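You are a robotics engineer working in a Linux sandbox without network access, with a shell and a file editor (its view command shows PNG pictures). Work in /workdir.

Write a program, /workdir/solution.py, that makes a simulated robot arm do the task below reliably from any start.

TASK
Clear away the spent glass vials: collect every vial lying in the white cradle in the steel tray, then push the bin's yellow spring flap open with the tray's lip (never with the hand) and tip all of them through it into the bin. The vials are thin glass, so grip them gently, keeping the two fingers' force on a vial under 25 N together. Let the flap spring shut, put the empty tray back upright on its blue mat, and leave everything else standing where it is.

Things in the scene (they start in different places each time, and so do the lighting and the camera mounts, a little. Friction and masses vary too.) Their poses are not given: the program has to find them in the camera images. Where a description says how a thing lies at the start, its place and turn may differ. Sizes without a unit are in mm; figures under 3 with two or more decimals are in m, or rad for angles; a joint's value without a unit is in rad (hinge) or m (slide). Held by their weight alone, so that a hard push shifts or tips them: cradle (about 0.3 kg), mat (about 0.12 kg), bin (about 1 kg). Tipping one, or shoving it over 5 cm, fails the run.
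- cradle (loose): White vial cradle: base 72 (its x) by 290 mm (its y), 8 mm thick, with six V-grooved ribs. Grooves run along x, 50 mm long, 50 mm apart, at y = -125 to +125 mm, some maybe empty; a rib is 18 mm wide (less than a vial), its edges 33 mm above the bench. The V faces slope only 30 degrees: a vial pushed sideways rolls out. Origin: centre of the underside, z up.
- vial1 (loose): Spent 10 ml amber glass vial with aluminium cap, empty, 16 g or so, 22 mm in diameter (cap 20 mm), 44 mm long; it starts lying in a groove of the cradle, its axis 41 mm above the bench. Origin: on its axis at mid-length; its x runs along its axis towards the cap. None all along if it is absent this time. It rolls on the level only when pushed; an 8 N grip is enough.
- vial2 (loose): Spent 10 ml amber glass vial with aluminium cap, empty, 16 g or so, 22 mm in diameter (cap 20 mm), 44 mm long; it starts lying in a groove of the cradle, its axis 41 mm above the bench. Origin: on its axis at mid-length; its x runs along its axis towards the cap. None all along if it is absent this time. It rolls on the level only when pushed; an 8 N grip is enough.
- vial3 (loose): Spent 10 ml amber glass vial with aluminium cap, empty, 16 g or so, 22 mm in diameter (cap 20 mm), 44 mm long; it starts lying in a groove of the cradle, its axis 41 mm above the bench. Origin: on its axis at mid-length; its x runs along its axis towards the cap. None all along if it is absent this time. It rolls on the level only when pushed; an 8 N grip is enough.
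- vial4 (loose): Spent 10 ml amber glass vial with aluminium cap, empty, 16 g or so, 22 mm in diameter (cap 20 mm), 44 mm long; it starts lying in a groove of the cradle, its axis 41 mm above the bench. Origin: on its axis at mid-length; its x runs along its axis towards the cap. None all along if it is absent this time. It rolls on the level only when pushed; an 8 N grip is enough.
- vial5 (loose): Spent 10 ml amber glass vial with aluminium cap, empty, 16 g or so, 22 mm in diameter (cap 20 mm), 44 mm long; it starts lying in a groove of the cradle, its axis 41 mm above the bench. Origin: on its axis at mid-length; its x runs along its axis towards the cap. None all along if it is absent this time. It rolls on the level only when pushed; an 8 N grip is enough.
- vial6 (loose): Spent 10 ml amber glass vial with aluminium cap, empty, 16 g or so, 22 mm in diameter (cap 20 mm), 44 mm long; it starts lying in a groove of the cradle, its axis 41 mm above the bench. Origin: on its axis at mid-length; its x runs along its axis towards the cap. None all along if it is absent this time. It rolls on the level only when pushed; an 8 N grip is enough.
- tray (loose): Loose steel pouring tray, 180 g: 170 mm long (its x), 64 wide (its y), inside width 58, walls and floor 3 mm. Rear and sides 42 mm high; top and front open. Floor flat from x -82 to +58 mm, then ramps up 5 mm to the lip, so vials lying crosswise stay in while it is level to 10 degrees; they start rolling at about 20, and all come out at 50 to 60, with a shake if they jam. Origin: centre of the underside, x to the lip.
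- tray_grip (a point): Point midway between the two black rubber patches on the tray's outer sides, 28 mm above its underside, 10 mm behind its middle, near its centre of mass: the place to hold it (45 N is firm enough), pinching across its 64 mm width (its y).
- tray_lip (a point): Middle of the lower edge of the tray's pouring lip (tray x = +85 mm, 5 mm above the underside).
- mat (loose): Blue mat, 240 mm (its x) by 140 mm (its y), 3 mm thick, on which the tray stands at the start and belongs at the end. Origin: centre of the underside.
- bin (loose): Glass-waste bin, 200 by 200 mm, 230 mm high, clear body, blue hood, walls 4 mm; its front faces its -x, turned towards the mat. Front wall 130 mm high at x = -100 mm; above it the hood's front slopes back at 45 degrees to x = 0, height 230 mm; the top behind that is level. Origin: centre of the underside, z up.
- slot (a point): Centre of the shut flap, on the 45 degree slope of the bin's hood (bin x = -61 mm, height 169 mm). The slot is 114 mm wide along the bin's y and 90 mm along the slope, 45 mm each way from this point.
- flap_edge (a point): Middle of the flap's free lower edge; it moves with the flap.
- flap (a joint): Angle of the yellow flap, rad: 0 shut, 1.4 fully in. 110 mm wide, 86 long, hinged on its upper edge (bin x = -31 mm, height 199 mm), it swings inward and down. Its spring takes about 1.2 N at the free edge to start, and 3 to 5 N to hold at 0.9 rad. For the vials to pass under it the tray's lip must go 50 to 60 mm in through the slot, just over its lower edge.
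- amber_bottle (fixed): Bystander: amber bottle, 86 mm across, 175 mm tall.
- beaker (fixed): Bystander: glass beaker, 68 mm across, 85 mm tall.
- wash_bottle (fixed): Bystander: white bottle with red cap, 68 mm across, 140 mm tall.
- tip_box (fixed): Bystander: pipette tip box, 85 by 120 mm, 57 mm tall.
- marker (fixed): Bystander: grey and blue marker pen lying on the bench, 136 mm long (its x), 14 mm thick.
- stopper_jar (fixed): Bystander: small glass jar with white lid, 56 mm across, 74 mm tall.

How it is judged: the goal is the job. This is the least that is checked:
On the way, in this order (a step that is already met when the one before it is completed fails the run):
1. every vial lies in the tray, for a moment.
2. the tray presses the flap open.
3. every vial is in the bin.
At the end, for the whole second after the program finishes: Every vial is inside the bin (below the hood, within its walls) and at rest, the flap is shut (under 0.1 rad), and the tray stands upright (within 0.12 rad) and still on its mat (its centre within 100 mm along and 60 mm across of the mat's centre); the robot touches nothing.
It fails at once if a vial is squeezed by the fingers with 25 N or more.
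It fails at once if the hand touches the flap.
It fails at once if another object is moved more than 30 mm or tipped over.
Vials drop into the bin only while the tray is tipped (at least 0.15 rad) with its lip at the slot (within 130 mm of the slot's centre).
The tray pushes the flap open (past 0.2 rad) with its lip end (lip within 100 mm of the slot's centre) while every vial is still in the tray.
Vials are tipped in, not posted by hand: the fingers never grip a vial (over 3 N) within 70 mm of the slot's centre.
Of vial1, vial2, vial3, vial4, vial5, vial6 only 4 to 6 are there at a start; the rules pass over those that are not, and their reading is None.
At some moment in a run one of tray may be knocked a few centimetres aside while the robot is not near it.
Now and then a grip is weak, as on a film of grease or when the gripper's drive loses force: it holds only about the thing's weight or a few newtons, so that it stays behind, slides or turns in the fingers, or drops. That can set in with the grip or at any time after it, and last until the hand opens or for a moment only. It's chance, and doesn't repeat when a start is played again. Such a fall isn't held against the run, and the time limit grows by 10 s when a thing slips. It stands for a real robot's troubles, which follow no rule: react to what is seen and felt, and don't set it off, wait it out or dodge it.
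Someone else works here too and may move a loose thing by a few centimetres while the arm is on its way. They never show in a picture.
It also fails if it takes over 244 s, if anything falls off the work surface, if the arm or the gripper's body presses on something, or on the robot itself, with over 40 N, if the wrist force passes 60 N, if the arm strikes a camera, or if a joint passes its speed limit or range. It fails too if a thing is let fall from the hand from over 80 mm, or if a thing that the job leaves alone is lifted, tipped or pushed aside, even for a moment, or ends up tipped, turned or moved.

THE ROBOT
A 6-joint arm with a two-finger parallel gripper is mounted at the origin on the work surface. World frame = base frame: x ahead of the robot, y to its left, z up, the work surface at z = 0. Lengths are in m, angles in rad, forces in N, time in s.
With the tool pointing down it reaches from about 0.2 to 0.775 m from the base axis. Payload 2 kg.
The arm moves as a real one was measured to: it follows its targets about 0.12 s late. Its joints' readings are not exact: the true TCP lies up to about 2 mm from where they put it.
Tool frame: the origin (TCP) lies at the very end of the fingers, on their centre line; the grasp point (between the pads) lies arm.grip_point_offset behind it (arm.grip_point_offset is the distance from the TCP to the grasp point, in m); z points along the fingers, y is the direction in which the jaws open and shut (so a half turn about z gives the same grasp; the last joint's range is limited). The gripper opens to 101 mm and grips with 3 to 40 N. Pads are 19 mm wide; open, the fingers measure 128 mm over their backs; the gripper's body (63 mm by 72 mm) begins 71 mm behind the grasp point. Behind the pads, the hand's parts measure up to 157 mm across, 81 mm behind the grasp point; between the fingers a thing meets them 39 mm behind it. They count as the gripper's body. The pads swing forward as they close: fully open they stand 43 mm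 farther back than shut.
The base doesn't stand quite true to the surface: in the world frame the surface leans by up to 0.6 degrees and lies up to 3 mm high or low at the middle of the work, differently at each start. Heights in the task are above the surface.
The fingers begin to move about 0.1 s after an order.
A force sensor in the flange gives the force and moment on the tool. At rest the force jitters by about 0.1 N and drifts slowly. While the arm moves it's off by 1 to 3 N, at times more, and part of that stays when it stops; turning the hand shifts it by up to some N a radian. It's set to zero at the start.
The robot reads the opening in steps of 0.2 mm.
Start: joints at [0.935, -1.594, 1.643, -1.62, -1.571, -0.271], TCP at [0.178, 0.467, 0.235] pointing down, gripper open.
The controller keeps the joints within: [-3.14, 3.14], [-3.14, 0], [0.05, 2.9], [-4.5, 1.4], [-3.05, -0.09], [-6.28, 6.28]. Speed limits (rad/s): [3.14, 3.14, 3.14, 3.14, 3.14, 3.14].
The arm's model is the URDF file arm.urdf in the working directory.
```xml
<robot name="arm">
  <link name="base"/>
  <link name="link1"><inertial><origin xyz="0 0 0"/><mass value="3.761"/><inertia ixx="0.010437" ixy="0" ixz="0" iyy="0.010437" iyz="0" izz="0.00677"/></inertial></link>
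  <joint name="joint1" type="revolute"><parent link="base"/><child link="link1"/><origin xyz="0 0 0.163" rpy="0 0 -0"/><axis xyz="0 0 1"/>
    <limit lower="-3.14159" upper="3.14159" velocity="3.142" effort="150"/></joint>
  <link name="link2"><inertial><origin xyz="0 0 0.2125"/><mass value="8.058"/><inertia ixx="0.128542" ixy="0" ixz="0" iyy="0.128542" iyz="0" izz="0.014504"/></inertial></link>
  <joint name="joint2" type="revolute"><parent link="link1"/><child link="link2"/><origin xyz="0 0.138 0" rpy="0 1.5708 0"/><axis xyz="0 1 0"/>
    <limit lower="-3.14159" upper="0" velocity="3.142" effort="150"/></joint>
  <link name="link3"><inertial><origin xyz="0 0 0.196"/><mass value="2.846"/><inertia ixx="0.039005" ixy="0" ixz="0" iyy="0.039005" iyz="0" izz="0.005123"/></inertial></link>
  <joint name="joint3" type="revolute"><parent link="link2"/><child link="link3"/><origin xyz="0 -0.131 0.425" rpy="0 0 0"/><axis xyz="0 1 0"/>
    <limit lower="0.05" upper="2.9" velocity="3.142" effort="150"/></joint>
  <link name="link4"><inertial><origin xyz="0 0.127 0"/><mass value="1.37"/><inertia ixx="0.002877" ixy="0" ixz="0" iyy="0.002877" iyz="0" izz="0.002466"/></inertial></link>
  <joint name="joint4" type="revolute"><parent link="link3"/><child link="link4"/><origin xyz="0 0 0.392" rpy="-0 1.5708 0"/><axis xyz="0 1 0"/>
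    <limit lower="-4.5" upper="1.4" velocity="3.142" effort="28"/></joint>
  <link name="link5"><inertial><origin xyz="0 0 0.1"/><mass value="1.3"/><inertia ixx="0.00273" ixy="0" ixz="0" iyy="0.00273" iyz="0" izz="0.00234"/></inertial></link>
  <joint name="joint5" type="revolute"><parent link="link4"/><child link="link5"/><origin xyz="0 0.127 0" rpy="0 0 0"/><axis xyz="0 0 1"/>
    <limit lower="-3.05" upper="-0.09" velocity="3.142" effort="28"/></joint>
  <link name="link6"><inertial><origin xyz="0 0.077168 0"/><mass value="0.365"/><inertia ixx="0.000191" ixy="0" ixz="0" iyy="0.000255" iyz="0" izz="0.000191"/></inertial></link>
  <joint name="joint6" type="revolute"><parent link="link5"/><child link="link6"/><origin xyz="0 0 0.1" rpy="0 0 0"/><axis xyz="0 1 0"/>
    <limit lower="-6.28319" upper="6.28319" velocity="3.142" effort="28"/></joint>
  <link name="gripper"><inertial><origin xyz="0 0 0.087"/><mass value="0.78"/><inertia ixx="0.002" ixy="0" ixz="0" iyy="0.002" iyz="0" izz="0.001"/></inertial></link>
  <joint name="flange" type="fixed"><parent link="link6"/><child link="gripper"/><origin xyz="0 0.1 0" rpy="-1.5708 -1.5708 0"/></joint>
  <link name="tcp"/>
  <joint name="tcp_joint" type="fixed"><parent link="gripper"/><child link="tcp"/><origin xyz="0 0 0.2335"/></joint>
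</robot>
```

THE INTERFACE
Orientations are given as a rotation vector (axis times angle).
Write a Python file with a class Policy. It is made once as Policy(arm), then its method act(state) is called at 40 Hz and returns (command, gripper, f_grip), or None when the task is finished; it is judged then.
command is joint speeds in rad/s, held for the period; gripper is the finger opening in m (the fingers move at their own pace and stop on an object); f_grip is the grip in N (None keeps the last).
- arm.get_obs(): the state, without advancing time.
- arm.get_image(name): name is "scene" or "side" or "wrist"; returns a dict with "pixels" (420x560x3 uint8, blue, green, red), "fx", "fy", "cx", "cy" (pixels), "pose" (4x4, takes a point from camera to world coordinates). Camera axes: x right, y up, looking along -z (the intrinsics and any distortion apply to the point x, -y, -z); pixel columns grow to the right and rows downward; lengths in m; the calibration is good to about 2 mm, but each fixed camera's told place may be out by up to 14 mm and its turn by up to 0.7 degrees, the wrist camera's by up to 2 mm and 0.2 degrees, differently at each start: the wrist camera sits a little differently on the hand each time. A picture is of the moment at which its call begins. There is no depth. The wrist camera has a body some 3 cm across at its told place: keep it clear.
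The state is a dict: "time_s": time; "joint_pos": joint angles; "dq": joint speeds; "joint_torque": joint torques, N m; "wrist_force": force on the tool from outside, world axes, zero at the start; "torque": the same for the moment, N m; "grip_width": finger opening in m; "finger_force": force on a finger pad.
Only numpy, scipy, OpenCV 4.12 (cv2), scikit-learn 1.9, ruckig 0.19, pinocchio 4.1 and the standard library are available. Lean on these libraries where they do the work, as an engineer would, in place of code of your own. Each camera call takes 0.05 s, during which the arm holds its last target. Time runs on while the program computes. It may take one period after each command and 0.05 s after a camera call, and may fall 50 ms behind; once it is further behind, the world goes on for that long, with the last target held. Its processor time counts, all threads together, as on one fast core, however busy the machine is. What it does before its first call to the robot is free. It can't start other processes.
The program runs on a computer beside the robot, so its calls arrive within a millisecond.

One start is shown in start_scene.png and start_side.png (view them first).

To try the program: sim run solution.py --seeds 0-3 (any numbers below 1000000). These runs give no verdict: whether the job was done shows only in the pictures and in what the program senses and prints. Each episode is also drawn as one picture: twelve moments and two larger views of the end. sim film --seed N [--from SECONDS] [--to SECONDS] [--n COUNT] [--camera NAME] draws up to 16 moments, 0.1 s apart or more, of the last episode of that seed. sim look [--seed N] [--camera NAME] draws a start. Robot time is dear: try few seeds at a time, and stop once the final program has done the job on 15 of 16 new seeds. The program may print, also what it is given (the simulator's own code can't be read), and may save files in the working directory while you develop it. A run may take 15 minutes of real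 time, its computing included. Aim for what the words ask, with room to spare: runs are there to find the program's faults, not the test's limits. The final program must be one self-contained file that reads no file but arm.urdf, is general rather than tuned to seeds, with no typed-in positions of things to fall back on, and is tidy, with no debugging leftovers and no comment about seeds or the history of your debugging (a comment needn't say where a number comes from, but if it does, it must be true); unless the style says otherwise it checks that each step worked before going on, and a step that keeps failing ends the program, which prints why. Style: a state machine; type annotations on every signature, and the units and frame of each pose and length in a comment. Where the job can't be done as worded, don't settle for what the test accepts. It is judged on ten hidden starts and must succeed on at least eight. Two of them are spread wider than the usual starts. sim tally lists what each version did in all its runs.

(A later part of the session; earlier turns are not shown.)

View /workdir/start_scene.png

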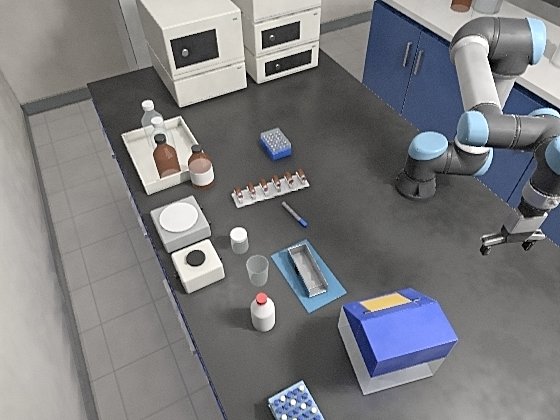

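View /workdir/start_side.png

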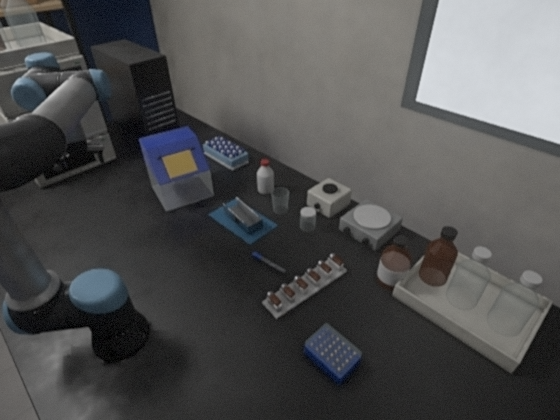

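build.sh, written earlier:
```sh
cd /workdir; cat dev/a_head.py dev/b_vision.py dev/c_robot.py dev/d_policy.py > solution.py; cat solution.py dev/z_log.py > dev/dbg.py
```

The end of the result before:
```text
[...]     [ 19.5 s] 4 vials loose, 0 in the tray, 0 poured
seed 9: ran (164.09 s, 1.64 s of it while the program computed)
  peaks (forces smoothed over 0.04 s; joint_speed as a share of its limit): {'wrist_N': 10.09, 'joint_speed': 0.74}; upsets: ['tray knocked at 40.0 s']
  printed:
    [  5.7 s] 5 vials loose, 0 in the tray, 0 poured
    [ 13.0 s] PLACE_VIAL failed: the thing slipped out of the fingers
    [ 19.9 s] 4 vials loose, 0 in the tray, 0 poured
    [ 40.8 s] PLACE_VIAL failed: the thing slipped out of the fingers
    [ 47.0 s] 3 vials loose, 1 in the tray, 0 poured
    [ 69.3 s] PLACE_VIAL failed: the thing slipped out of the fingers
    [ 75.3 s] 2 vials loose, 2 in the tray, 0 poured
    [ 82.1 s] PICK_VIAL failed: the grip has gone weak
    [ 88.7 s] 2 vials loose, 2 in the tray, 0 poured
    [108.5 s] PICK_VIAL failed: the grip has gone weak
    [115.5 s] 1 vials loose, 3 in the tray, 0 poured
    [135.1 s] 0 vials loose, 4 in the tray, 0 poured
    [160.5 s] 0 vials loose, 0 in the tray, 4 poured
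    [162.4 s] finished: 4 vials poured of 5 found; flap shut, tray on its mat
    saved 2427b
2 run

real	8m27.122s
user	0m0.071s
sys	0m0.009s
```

```bash
cd /workdir && cat dev/a_head.py dev/b_vision.py
```

```bash
cd /workdir && cat dev/c_robot.py dev/z_log.py dev/inj1.py dev/env.py dev/v.py dev/build.sh
```

```bash
cd /workdir && wc dev/d_policy.py && head -c 29000 dev/d_policy.py
```

```bash
cd /workdir && tail -c +29001 dev/d_policy.py
```

```text
"""Collect the spent vials in the steel tray and tip them through the bin's flap.

Conventions: lengths in m, angles in rad, forces in N, times in s. A pose is a
4x4 matrix from a thing's own frame to the world (robot base) frame, unless its
comment names another. The frames of the things are those of the task sheet.
"""
from __future__ import annotations

from collections import Counter
from dataclasses import dataclass, field
from enum import Enum, auto
from functools import cached_property
from itertools import product
from typing import Any, Callable, Generator, Optional, Sequence

import cv2
import numpy as np
import pinocchio as pin
from ruckig import InputParameter, Ruckig, Trajectory
from scipy.optimize import least_squares

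Array = np.ndarray
Steps = Generator[Array, None, Any]  # yields joint speeds (rad/s), one per period

cv2.setNumThreads(1)

PERIOD = 0.025  # s
REACH = (0.2, 0.775)  # m from the base axis

# Sizes of the things, m, each in its own frame.
VIAL_RADIUS = 0.011
VIAL_LENGTH = 0.044
GLASS_SIZE = (0.035, 0.022)  # the amber part of a lying vial, from above
GROOVE_HEIGHT = 0.041  # of the axis of a vial in a groove
MAT_SIZE = (0.240, 0.140)
MAT_THICKNESS = 0.003
TRAY_SIZE = (0.170, 0.064)
TRAY_HEIGHT = 0.042
TRAY_WALL = 0.003
TRAY_REAR = -0.082  # x of the inside of the rear wall
TRAY_FLOOR = ((0.058, 0.085), (0.003, 0.008))  # x and height of the ramp's foot and of its end
TRAY_GRIP = (-0.010, 0.0, 0.028)
TRAY_LIP = (0.085, 0.0, 0.0)  # under the lip, in the plane of the underside
FLAP_SIZE = (0.086, 0.110)
BIN_HALF_WIDTH = 0.1
HOOD_FACE = np.array([[0, 0.1, 0.23], [-0.1, 0.1, 0.13], [-0.1, -0.1, 0.13], [0, -0.1, 0.23]])  # its slope
SLOT_CENTRE = np.array([-0.061, 0.0, 0.169])  # bin frame
SLOT_SILL = np.array([-0.0928, 0.0, 0.1372])  # middle of the slot's lower edge, bin frame

# The hand.
FINGER_THICKNESS = 0.0135  # m
FINGER_LINK = 0.055  # m, radius on which the pads swing
FULL_OPENING = 0.101  # m
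VIAL_OPENING = 0.035  # m, fits between neighbours in the cradle
TRAY_OPENING = 0.090  # m
VIAL_FORCE = 7.0  # N
TRAY_FORCE = 40.0  # N
VIAL_BITE = 0.007  # m by which the fingertips pass a gripped vial's axis
VIAL_LEAN = np.radians(25)  # most the hand leans with a vial
TRAY_LEAN = np.radians(30)  # the hand leans back from the lip, to clear the hood when pouring

AMBER = 0.03  # value of the amber map at the edge of a vial's glass
SURE_AMBER = 0.05  # more than reflections of the flap reach


# ---------------------------------------------------------------- geometry

def make_pose(position: Sequence[float] = (0.0, 0.0, 0.0), yaw: float = 0.0,
              pitch: float = 0.0, roll: float = 0.0) -> Array:
    """Pose from a position (m) and z-y-x angles (rad); positive pitch lowers the x axis."""
    pose = np.eye(4)
    pose[:3, :3] = pin.rpy.rpyToMatrix(roll, pitch, yaw)
    pose[:3, 3] = position
    return pose


def shifted(pose: Array, offset: Sequence[float]) -> Array:
    """The pose moved by an offset (m) given in the frame that the pose maps into."""
    return make_pose(offset) @ pose


def at_height(pose: Array, height: float) -> Array:
    """The pose moved vertically to a world height (m)."""
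    return shifted(pose, (0.0, 0.0, height - pose[2, 3]))


def transform(pose: Array, points: Array) -> Array:
    """Points (m, last axis xyz) taken from the pose's own frame to its parent frame."""
    return points @ pose[:3, :3].T + pose[:3, 3]


def inverse(pose: Array) -> Array:
    return np.linalg.inv(pose)


def yaw_of(pose: Array) -> float:
    """Heading (rad) of the pose's x axis."""
    return float(np.arctan2(pose[1, 0], pose[0, 0]))


def wrap(angle: float) -> float:
    return float((angle + np.pi) % (2 * np.pi) - np.pi)


def nearest_half_turn(yaw: float, reference: float) -> float:
    """Whichever of yaw and yaw + pi (rad) lies nearer to the reference."""
    return reference + wrap(2 * (yaw - reference)) / 2


def pose_gap(a: Array, b: Array) -> tuple[float, float]:
    """Distance (m) and angle (rad) between two poses."""
    return (float(np.linalg.norm(a[:3, 3] - b[:3, 3])),
            float(np.linalg.norm(pin.log3(b[:3, :3] @ a[:3, :3].T))))


def rectangle(size: Sequence[float], height: float = 0.0) -> Array:
    """Corners (m) of a centred level rectangle, anticlockwise from above, from (+x, +y)."""
    x, y = size[0] / 2, size[1] / 2
    return np.array([[x, y, height], [-x, y, height], [-x, -y, height], [x, -y, height]])


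# ------------------------------------------------------------------ vision

class View:
    """One white-balanced picture with its camera model and colour maps."""

    def __init__(self, image: dict[str, Any]) -> None:
        self.pose = np.array(image["pose"], float)  # camera to world
        intrinsics = np.array([[image["fx"], 0, image["cx"]], [0, image["fy"], image["cy"]], [0, 0, 1]])
        self.matrix = intrinsics @ np.diag([1.0, -1.0, -1.0]) @ inverse(self.pose)[:3]  # world to pixels
        self.focal = float(image["fx"])
        self.origin = self.pose[:3, 3]  # m, world
        pixels = cv2.GaussianBlur(image["pixels"].astype(np.float32), (0, 0), 0.7)
        sample = pixels[::6, ::6].reshape(-1, 3) + 1.0
        tint = sample / sample.mean(axis=1, keepdims=True)
        grey = tint[(np.ptp(tint, axis=1) < 0.2) & (sample[:, 1] > 30)]
        gain = 1 / np.median(grey, axis=0) if len(grey) else np.ones(3)
        self.blue, self.green, self.red = cv2.split(pixels * gain.astype(np.float32))

    @cached_property
    def amber(self) -> Array:
        excess = self.red - self.green - 0.5 * np.maximum(self.green - self.blue, 0)
        return excess / (self.red + self.green + 20)

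    @cached_property
    def yellow(self) -> Array:
        warm = np.minimum(self.red, self.green)
        return (warm - self.blue) / (warm + self.blue + 20)

    @cached_property
    def cyan(self) -> Array:
        excess = self.green - self.red - 0.5 * np.abs(self.blue - self.green)
        return excess / (self.green + self.red + 20)

    def project(self, points: Array) -> Array:
        """Pixels (column, row) of world points (m)."""
        scaled = points @ self.matrix[:, :3].T + self.matrix[:, 3]
        return scaled[..., :2] / np.maximum(scaled[..., 2:], 1e-3)

    def on_plane(self, pixels: Array, height: float) -> Array:
        """World points (m) where the pixels' rays meet the level plane at a height (m)."""
        rays = np.insert(np.asarray(pixels, float), 2, 1.0, axis=-1) @ np.linalg.inv(self.matrix[:, :3]).T
        return self.origin + rays * (height - self.origin[2]) / rays[..., 2:]

    def contains(self, pixels: Array, margin: float = 2.0) -> Array:
        limit = np.array(self.red.shape[::-1]) - 1 - margin
        return np.all((pixels >= margin) & (pixels <= limit), axis=-1)

    def rectify(self, channel: Array, frame: Array, half_size: Sequence[float], step: float) -> Array:
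        """A map resampled on a frame's xy plane, centred, step (m) per cell, columns along x."""
        half = np.round(np.array(half_size) / step).astype(int)
        cell = np.array([[step, 0, -half[0] * step], [0, step, -half[1] * step], [0, 0, 0], [0, 0, 1]])
        return cv2.warpPerspective(channel, self.matrix @ frame @ cell, tuple(2 * half + 1),
                                   flags=cv2.INTER_LINEAR | cv2.WARP_INVERSE_MAP,
                                   borderMode=cv2.BORDER_REPLICATE)


def ramp(values: Array, low: float, high: float) -> Array:
    return np.clip((values - low) / (high - low), 0, 1).astype(np.float32)


def reachable(points: Array, slack: float = 0.0) -> Array:
    """Whether world points (m) lie ahead of the robot and within its reach plus a slack (m)."""
    distance = np.hypot(points[..., 0], points[..., 1])
    return (points[..., 0] > 0.1) & (distance > REACH[0]) & (distance < REACH[1] + slack)


def match_template(layers: Sequence[tuple[View, Array, Callable[[Array, Array], Array]]],
                   size: Sequence[float], centre: Array, radius: float, yaws: Array,
                   step: float) -> tuple[Array, float]:
    """Best level pose and score of a flat pattern within a radius (m) of a centre (m, world).

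    Each layer is a view, a map of it, and weights over (x, y) in the thing's frame (m), within size (m).
    The positive weights and the negative weights of a layer each count as a mean.
    """
    half = np.round(np.array(size) / 2 / step).astype(int)
    x, y = np.meshgrid(*(np.arange(-n, n + 1) * step for n in half))
    cells = round(radius / step)
    offsets = np.stack(np.meshgrid(*[np.arange(-cells, cells + 1) * step] * 2, [0.0]), axis=-1)[:, :, 0]
    kernels = []
    for _, _, weights in layers:
        plus, minus = np.maximum(weights(x, y), 0), np.maximum(-weights(x, y), 0)
        kernels.append((plus / plus.sum() - minus / minus.sum()).astype(np.float32))
    best_pose, best_score = make_pose(centre), -np.inf
    for yaw in yaws:
        frame = make_pose(centre, yaw)
        score = sum(cv2.matchTemplate(view.rectify(channel, frame, (half + cells) * step, step),
                                      kernel, cv2.TM_CCORR)
                    for (view, channel, _), kernel in zip(layers, kernels))
        places = transform(frame, offsets)
        score[~reachable(places)] = -np.inf
        peak = np.unravel_index(np.argmax(score), score.shape)
        if score[peak] > best_score:
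            best_pose, best_score = make_pose(places[peak], yaw), float(score[peak])
    return best_pose, best_score


def inside(x: Array, y: Array, size: Sequence[float], grow: float = 0.0) -> Array:
    """1 within a centred rectangle (m) grown on every side by grow (m), else 0."""
    return ((np.abs(x) <= size[0] / 2 + grow) & (np.abs(y) <= size[1] / 2 + grow)).astype(float)


def edge_samples(path: Array, spacing: float = 0.004) -> Array:
    """Points along a polyline, each with a second point just ahead: (n, 2, 3), m."""
    samples = []
    for a, b in zip(path[:-1], path[1:]):
        length = np.linalg.norm(b - a)
        count = max(2, int(length / spacing))
        points = a + np.outer((np.arange(count) + 0.5) / count, b - a)
        samples.append(np.stack([points, points + (b - a) * 0.001 / length], axis=1))
    return np.concatenate(samples)


def outline(corners: Array) -> Array:
    return edge_samples(np.vstack([corners, corners[:1]]))


def fit_edges(view: View, channel: Array, edges: Array, pose: Array, free: Sequence[int],
              contrast: float, reaches: Sequence[int]) -> tuple[Array, float]:
    """Refine a pose so that model edges meet the picture's; also gives the share that do.

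    The edges (m, thing's frame) have the map's higher values on their left, seen from above.
    free indexes the twist (x, y, z, roll, pitch, yaw) in the thing's frame; contrast is the
    least slope per pixel; reaches are the search ranges (pixels) of successive rounds.
    """
    def moved(values: Array) -> Array:
        twist = np.zeros(6)
        twist[list(free)] = values
        return pose @ make_pose(twist[:3], twist[5], twist[4], twist[3])

    support = 0.0
    for reach in reaches:
        ends = view.project(transform(pose, edges))
        along = ends[:, 1] - ends[:, 0]
        normal = np.stack([along[:, 1], -along[:, 0]], axis=1) / np.linalg.norm(along, axis=1, keepdims=True)
        offsets = np.arange(-reach - 1, reach + 1.1, 0.5)
        probes = (ends[:, :1] + offsets[:, None] * normal[:, None]).astype(np.float32)
        profile = cv2.remap(channel, probes[..., 0], probes[..., 1], cv2.INTER_LINEAR,
                            borderMode=cv2.BORDER_REPLICATE)
        slope = profile[:, 2:] - profile[:, :-2]
        peak = 1 + np.argmax((slope * np.exp(-0.5 * (offsets[1:-1] / reach) ** 2))[:, 1:-1], axis=1)
        before, top, after = (slope[np.arange(len(peak)), peak + k] for k in (-1, 0, 1))
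        fraction = np.clip(0.5 * (before - after) / np.minimum(before - 2 * top + after, -1e-9), -1, 1)
        targets = ends[:, 0] + normal * (offsets[peak + 1] + 0.5 * fraction)[:, None]
        found = (top > contrast) & view.contains(targets)
        if found.sum() < 12:
            return pose, 0.0

        def residuals(values: Array) -> Array:
            pixels = view.project(transform(moved(values), edges[found, 0]))
            return np.r_[np.sum((pixels - targets[found]) * normal[found], axis=1), 10 * values]

        solution = least_squares(residuals, np.zeros(len(free)), loss="cauchy",
                                 f_scale=max(0.5, reach / 5), x_scale=0.01, max_nfev=15)
        pose = moved(solution.x)
        support = float(np.sum(np.abs(solution.fun[:found.sum()]) < 1.2) / len(edges))
    return pose, support


def spot_mat(views: Sequence[View], centre: Array, radius: float) -> tuple[Array, float]:
    """Rough pose of the mat within a radius (m) of a centre (m, world), and its score."""
    def weights(x: Array, y: Array) -> Array:
        return 2 * inside(x, y, MAT_SIZE) - 1 - inside(x, y, TRAY_SIZE)

    return match_template([(view, ramp(view.cyan, 0.01, 0.05), weights) for view in views],
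                          np.add(MAT_SIZE, 0.05), centre, radius, np.radians(np.arange(0, 180, 6)),
                          max(0.004, radius / 90))


def locate_mat(view: View, guess: Array) -> Optional[Array]:
    """Pose of the mat near a guess; its apparent size gives the bench's height there."""
    edges = outline(rectangle(MAT_SIZE, MAT_THICKNESS))
    pose, _ = spot_mat([view], guess[:3, 3], 0.06)
    pose, _ = fit_edges(view, view.blue - view.red, edges, pose, (0, 1, 5), 2.0, (14, 7))
    pose, support = fit_edges(view, view.blue, edges, pose, (0, 1, 2, 5), 2.0, (5, 3, 2))
    return pose if support > 0.4 and abs(pose[2, 3]) < 0.012 else None


def flap_outline(view: View) -> Optional[Array]:
    """Outline (pixels) of the largest yellow patch that is set in blue and within reach."""
    mask = cv2.morphologyEx((view.yellow > 0.07).astype(np.uint8), cv2.MORPH_OPEN, np.ones((3, 3)))
    contours, _ = cv2.findContours(mask, cv2.RETR_EXTERNAL, cv2.CHAIN_APPROX_NONE)
    for contour in sorted(contours, key=cv2.contourArea, reverse=True)[:8]:
        patch = cv2.drawContours(np.zeros_like(mask), [contour], 0, 1, -1)
        border = cv2.dilate(patch, np.ones((13, 13))) > cv2.dilate(patch, np.ones((7, 7)))
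        centre = view.on_plane(contour[:, 0].mean(axis=0), SLOT_CENTRE[2])
        if patch.sum() > 60 and np.mean(view.yellow[border] < -0.06) > 0.4 and reachable(centre, 0.1):
            return contour[:, 0].astype(float)
    return None


def locate_bin(view: View, guess: Array) -> Optional[Array]:
    """Pose of the bin from a close view of its sloping face; None unless the flap is seen shut."""
    contour = flap_outline(view)
    if contour is None:
        return None
    flap = transform(make_pose(SLOT_CENTRE, pitch=-np.pi / 4), outline(rectangle(FLAP_SIZE)))
    centre = view.on_plane(contour.mean(axis=0), guess[2, 3] + SLOT_CENTRE[2])
    fits = [fit_edges(view, view.red - view.blue, flap,
                      make_pose(centre, yaw_of(guess) + turn) @ make_pose(-SLOT_CENTRE),
                      (0, 1, 5), 3.0, (30, 15, 6)) for turn in (0.0, -0.5, 0.5)]
    pose, _ = max(fits, key=lambda fit: fit[1])
    pose, support = fit_edges(view, view.blue - view.red, edge_samples(HOOD_FACE), pose,
                              (0, 1, 2, 5), 2.0, (12, 6, 3))
    flap_face = pose @ make_pose(SLOT_CENTRE, pitch=-np.pi / 4)
    covered = view.rectify(view.yellow, flap_face, np.array(FLAP_SIZE) / 2 - 0.003, 0.002) > 0.03
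    return pose if support > 0.5 and abs(pose[2, 3]) < 0.015 and covered.mean() > 0.9 else None


def track_hood(view: View, guess: Array) -> Optional[Array]:
    """Pose of the bin from its blue hood's outline, as this camera's calibration has it."""
    corners = np.vstack([HOOD_FACE, HOOD_FACE * (0, 1, 1) + (BIN_HALF_WIDTH, 0, 0)])
    pixels = view.project(transform(guess, corners)).astype(np.float32)
    hull = cv2.convexHull(pixels, clockwise=True, returnPoints=False)[:, 0]
    pose, support = fit_edges(view, view.blue - view.red, outline(corners[hull]), guess,
                              (0, 1, 5), 2.0, (20, 10, 4, 3))
    return pose if support > 0.45 else None


def rim_edges() -> Array:
    """Outer and inner edges of the top of the tray's walls (m, tray frame)."""
    outer = rectangle(TRAY_SIZE, TRAY_HEIGHT)
    inner = outer + TRAY_WALL * np.array([[0, -1, 0], [1, -1, 0], [1, 1, 0], [0, 1, 0]])
    return outline(np.vstack([outer, inner[::-1]]))


def locate_tray(view: View, centre: Array, radius: float, yaws: Array) -> Optional[Array]:
    """Pose of the upright tray within a radius (m) of a centre (m, world, on its underside)."""
    def rim(x: Array, y: Array) -> Array:
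        length, width = TRAY_SIZE[0] / 2, TRAY_SIZE[1] / 2
        side = np.hypot(np.maximum(np.abs(x) - length, 0), np.abs(y) - width + TRAY_WALL / 2)
        rear = np.hypot(x + length - TRAY_WALL / 2, np.maximum(np.abs(y) - width, 0))
        gap = np.minimum(side, rear)
        return np.exp(-(gap / 0.003) ** 2) * np.where(rear < side, 2, 1) - 0.3 * (gap > 0.004) * (gap < 0.010)

    ridges = cv2.morphologyEx(np.log(view.red + 20), cv2.MORPH_TOPHAT, np.ones((11, 11)))
    rough, _ = match_template([(view, ramp(ridges, 0.02, 0.2), rim)], np.add(TRAY_SIZE, 0.02),
                              centre + (0, 0, TRAY_HEIGHT), radius, yaws, 0.0015)
    pose, support = fit_edges(view, view.red, rim_edges(), shifted(rough, (0, 0, -TRAY_HEIGHT)),
                              (0, 1, 5), 1.5, (5, 3, 2))
    return pose if support > 0.45 else None


def track_tray(view: View, guess: Array, free: Sequence[int], reaches: Sequence[int]) -> tuple[Array, float]:
    """Pose of the held tray from its rim and rear wall, and the share of edges that agree."""
    x, y = -TRAY_SIZE[0] / 2, TRAY_SIZE[1] / 2
    wall = np.array([[x, y, TRAY_HEIGHT], [x, y, 0], [x, -y, 0], [x, -y, TRAY_HEIGHT]])
    rim = rim_edges()
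    edges = np.concatenate([rim[rim[:, 0, 0] < 0.02], edge_samples(wall), edge_samples(wall[::-1])])
    return fit_edges(view, view.green, edges, guess, free, 1.5, reaches)


@dataclass
class Blob:
    """An amber patch in a picture, measured on the level plane at an assumed height."""

    view: View
    contour: Array  # pixels
    place: Array  # m, world, of its centroid
    yaw: float  # rad, of its long axis, up to a half turn
    width: float  # m
    length: float  # m

    def at(self, height: float) -> Array:
        """Its place (m, world) if it really lies at a height (m)."""
        return self.view.on_plane(self.view.project(self.place), height)

    @property
    def is_lying_vial(self) -> bool:
        solid = cv2.contourArea(self.contour) > 0.7 * cv2.contourArea(cv2.convexHull(self.contour))
        return solid and 0.016 < self.width < 0.031 and max(0.028, 1.2 * self.width) < self.length < 0.052


def amber_mask(view: View) -> Array:
    mask = (view.amber > AMBER) & (view.red > 40)
    return cv2.morphologyEx(mask.astype(np.uint8), cv2.MORPH_OPEN, np.ones((3, 3)))


def amber_blobs(view: View, height: float, ignore: Optional[Array] = None) -> list[Blob]:
    """The amber patches, outside a mask of pixels to ignore, measured at a height (m)."""
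    mask = amber_mask(view) if ignore is None else amber_mask(view) & (1 - ignore)
    blobs = []
    for contour in cv2.findContours(mask, cv2.RETR_EXTERNAL, cv2.CHAIN_APPROX_NONE)[0]:
        pixels = contour[:, 0]
        if (cv2.contourArea(contour) < 30 or not view.contains(pixels).all()
                or view.amber[cv2.drawContours(0 * mask, [contour], 0, 1, -1) > 0].max() < SURE_AMBER):
            continue
        flat = (1000 * view.on_plane(cv2.convexHull(contour)[:, 0], height)[:, :2]).astype(np.float32)  # mm
        width, length = sorted(cv2.minAreaRect(flat)[1])
        shape = cv2.moments(flat)
        place = np.array([shape["m10"] / shape["m00"] / 1000, shape["m01"] / shape["m00"] / 1000, height])
        yaw = 0.5 * np.arctan2(2 * shape["mu11"], shape["mu20"] - shape["mu02"])
        blobs.append(Blob(view, contour, place, float(yaw), width / 1000, length / 1000))
    return blobs


def nearest_blob(blobs: Sequence[Blob], place: Array, tolerance: float) -> Optional[Blob]:
    """The blob nearest to a place (m, world), if within a tolerance (m)."""
    gaps = [np.linalg.norm(blob.place - place) for blob in blobs]
    return blobs[int(np.argmin(gaps))] if gaps and min(gaps) < tolerance else None


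def triangulate(far: Blob, near: Blob) -> Array:
    """Place (m, world) of a lying vial, at the height where two views agree across its axis."""
    across = make_pose(yaw=near.yaw)[:3, 1]
    low, high = ((far.at(height) - near.at(height)) @ across for height in (0.0, 1.0))
    return near.at(low / (low - high))


def vial_in_heap(blob: Blob) -> Array:
    """Pose of the glass of the most exposed of several vials that lie touching."""
    def glass(x: Array, y: Array) -> Array:
        return 2 * inside(x, y, GLASS_SIZE) - 1

    layer = (blob.view, ramp(blob.view.amber, 0.5 * AMBER, 1.5 * AMBER), glass)
    return match_template([layer], np.add(GLASS_SIZE, 0.012), blob.place, blob.length / 2,
                          np.radians(np.arange(0, 180, 5)), 0.001)[0]


def amber_points(view: View, frame: Array, half_size: Sequence[float], level: float = AMBER) -> Array:
    """Amber spots (m, in the frame) on a 1 mm grid over a patch of a frame's xy plane."""
    mask = (view.rectify(view.amber, frame, half_size, 0.001) > level).astype(np.uint8)
    rows, columns = np.nonzero(cv2.morphologyEx(mask, cv2.MORPH_OPEN, np.ones((3, 3))))
    return np.stack([columns * 0.001 - half_size[0], rows * 0.001 - half_size[1], 0.0 * rows], axis=1)


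def vial_offset(view: View, axis: Array) -> float:
    """How far (m) the held vial's middle lies along a frame whose x runs up its axis to the camera's side.

    The nearest amber, be it the glass's base or the cap's red septum, marks that end of the vial.
    """
    x = amber_points(view, axis, (0.045, 0.004))[:, 0]
    slant = 0.004  # m by which the round end overhangs in this view
    return float(np.clip(x.max() - slant - VIAL_LENGTH / 2, -0.012, 0.012)) if len(x) else 0.0


def tray_load(view: View, tray: Array) -> tuple[int, float]:
    """Number of vials in the tray seen from above, and the x (m, tray frame) up to which they fill it."""
    x = amber_points(view, shifted(tray, (0, 0, TRAY_WALL + VIAL_RADIUS)), (0.090, 0.024))[:, 0]
    x = x[x > TRAY_REAR]
    if len(x) < 80:
        return 0, TRAY_REAR
    return max(1, round(len(x) * 1e-6 / (GLASS_SIZE[0] * GLASS_SIZE[1] * 1.05))), float(x.max())


def tray_is_empty(view: View, tray: Array) -> bool:
    """Whether the held tray's floor is bare; sight lines that pass over the lip are left out."""
    frame = tray @ make_pose((0.0, 0.0, TRAY_WALL + VIAL_RADIUS))
    return len(amber_points(view, frame, (0.062, 0.024), SURE_AMBER)) < 80
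```

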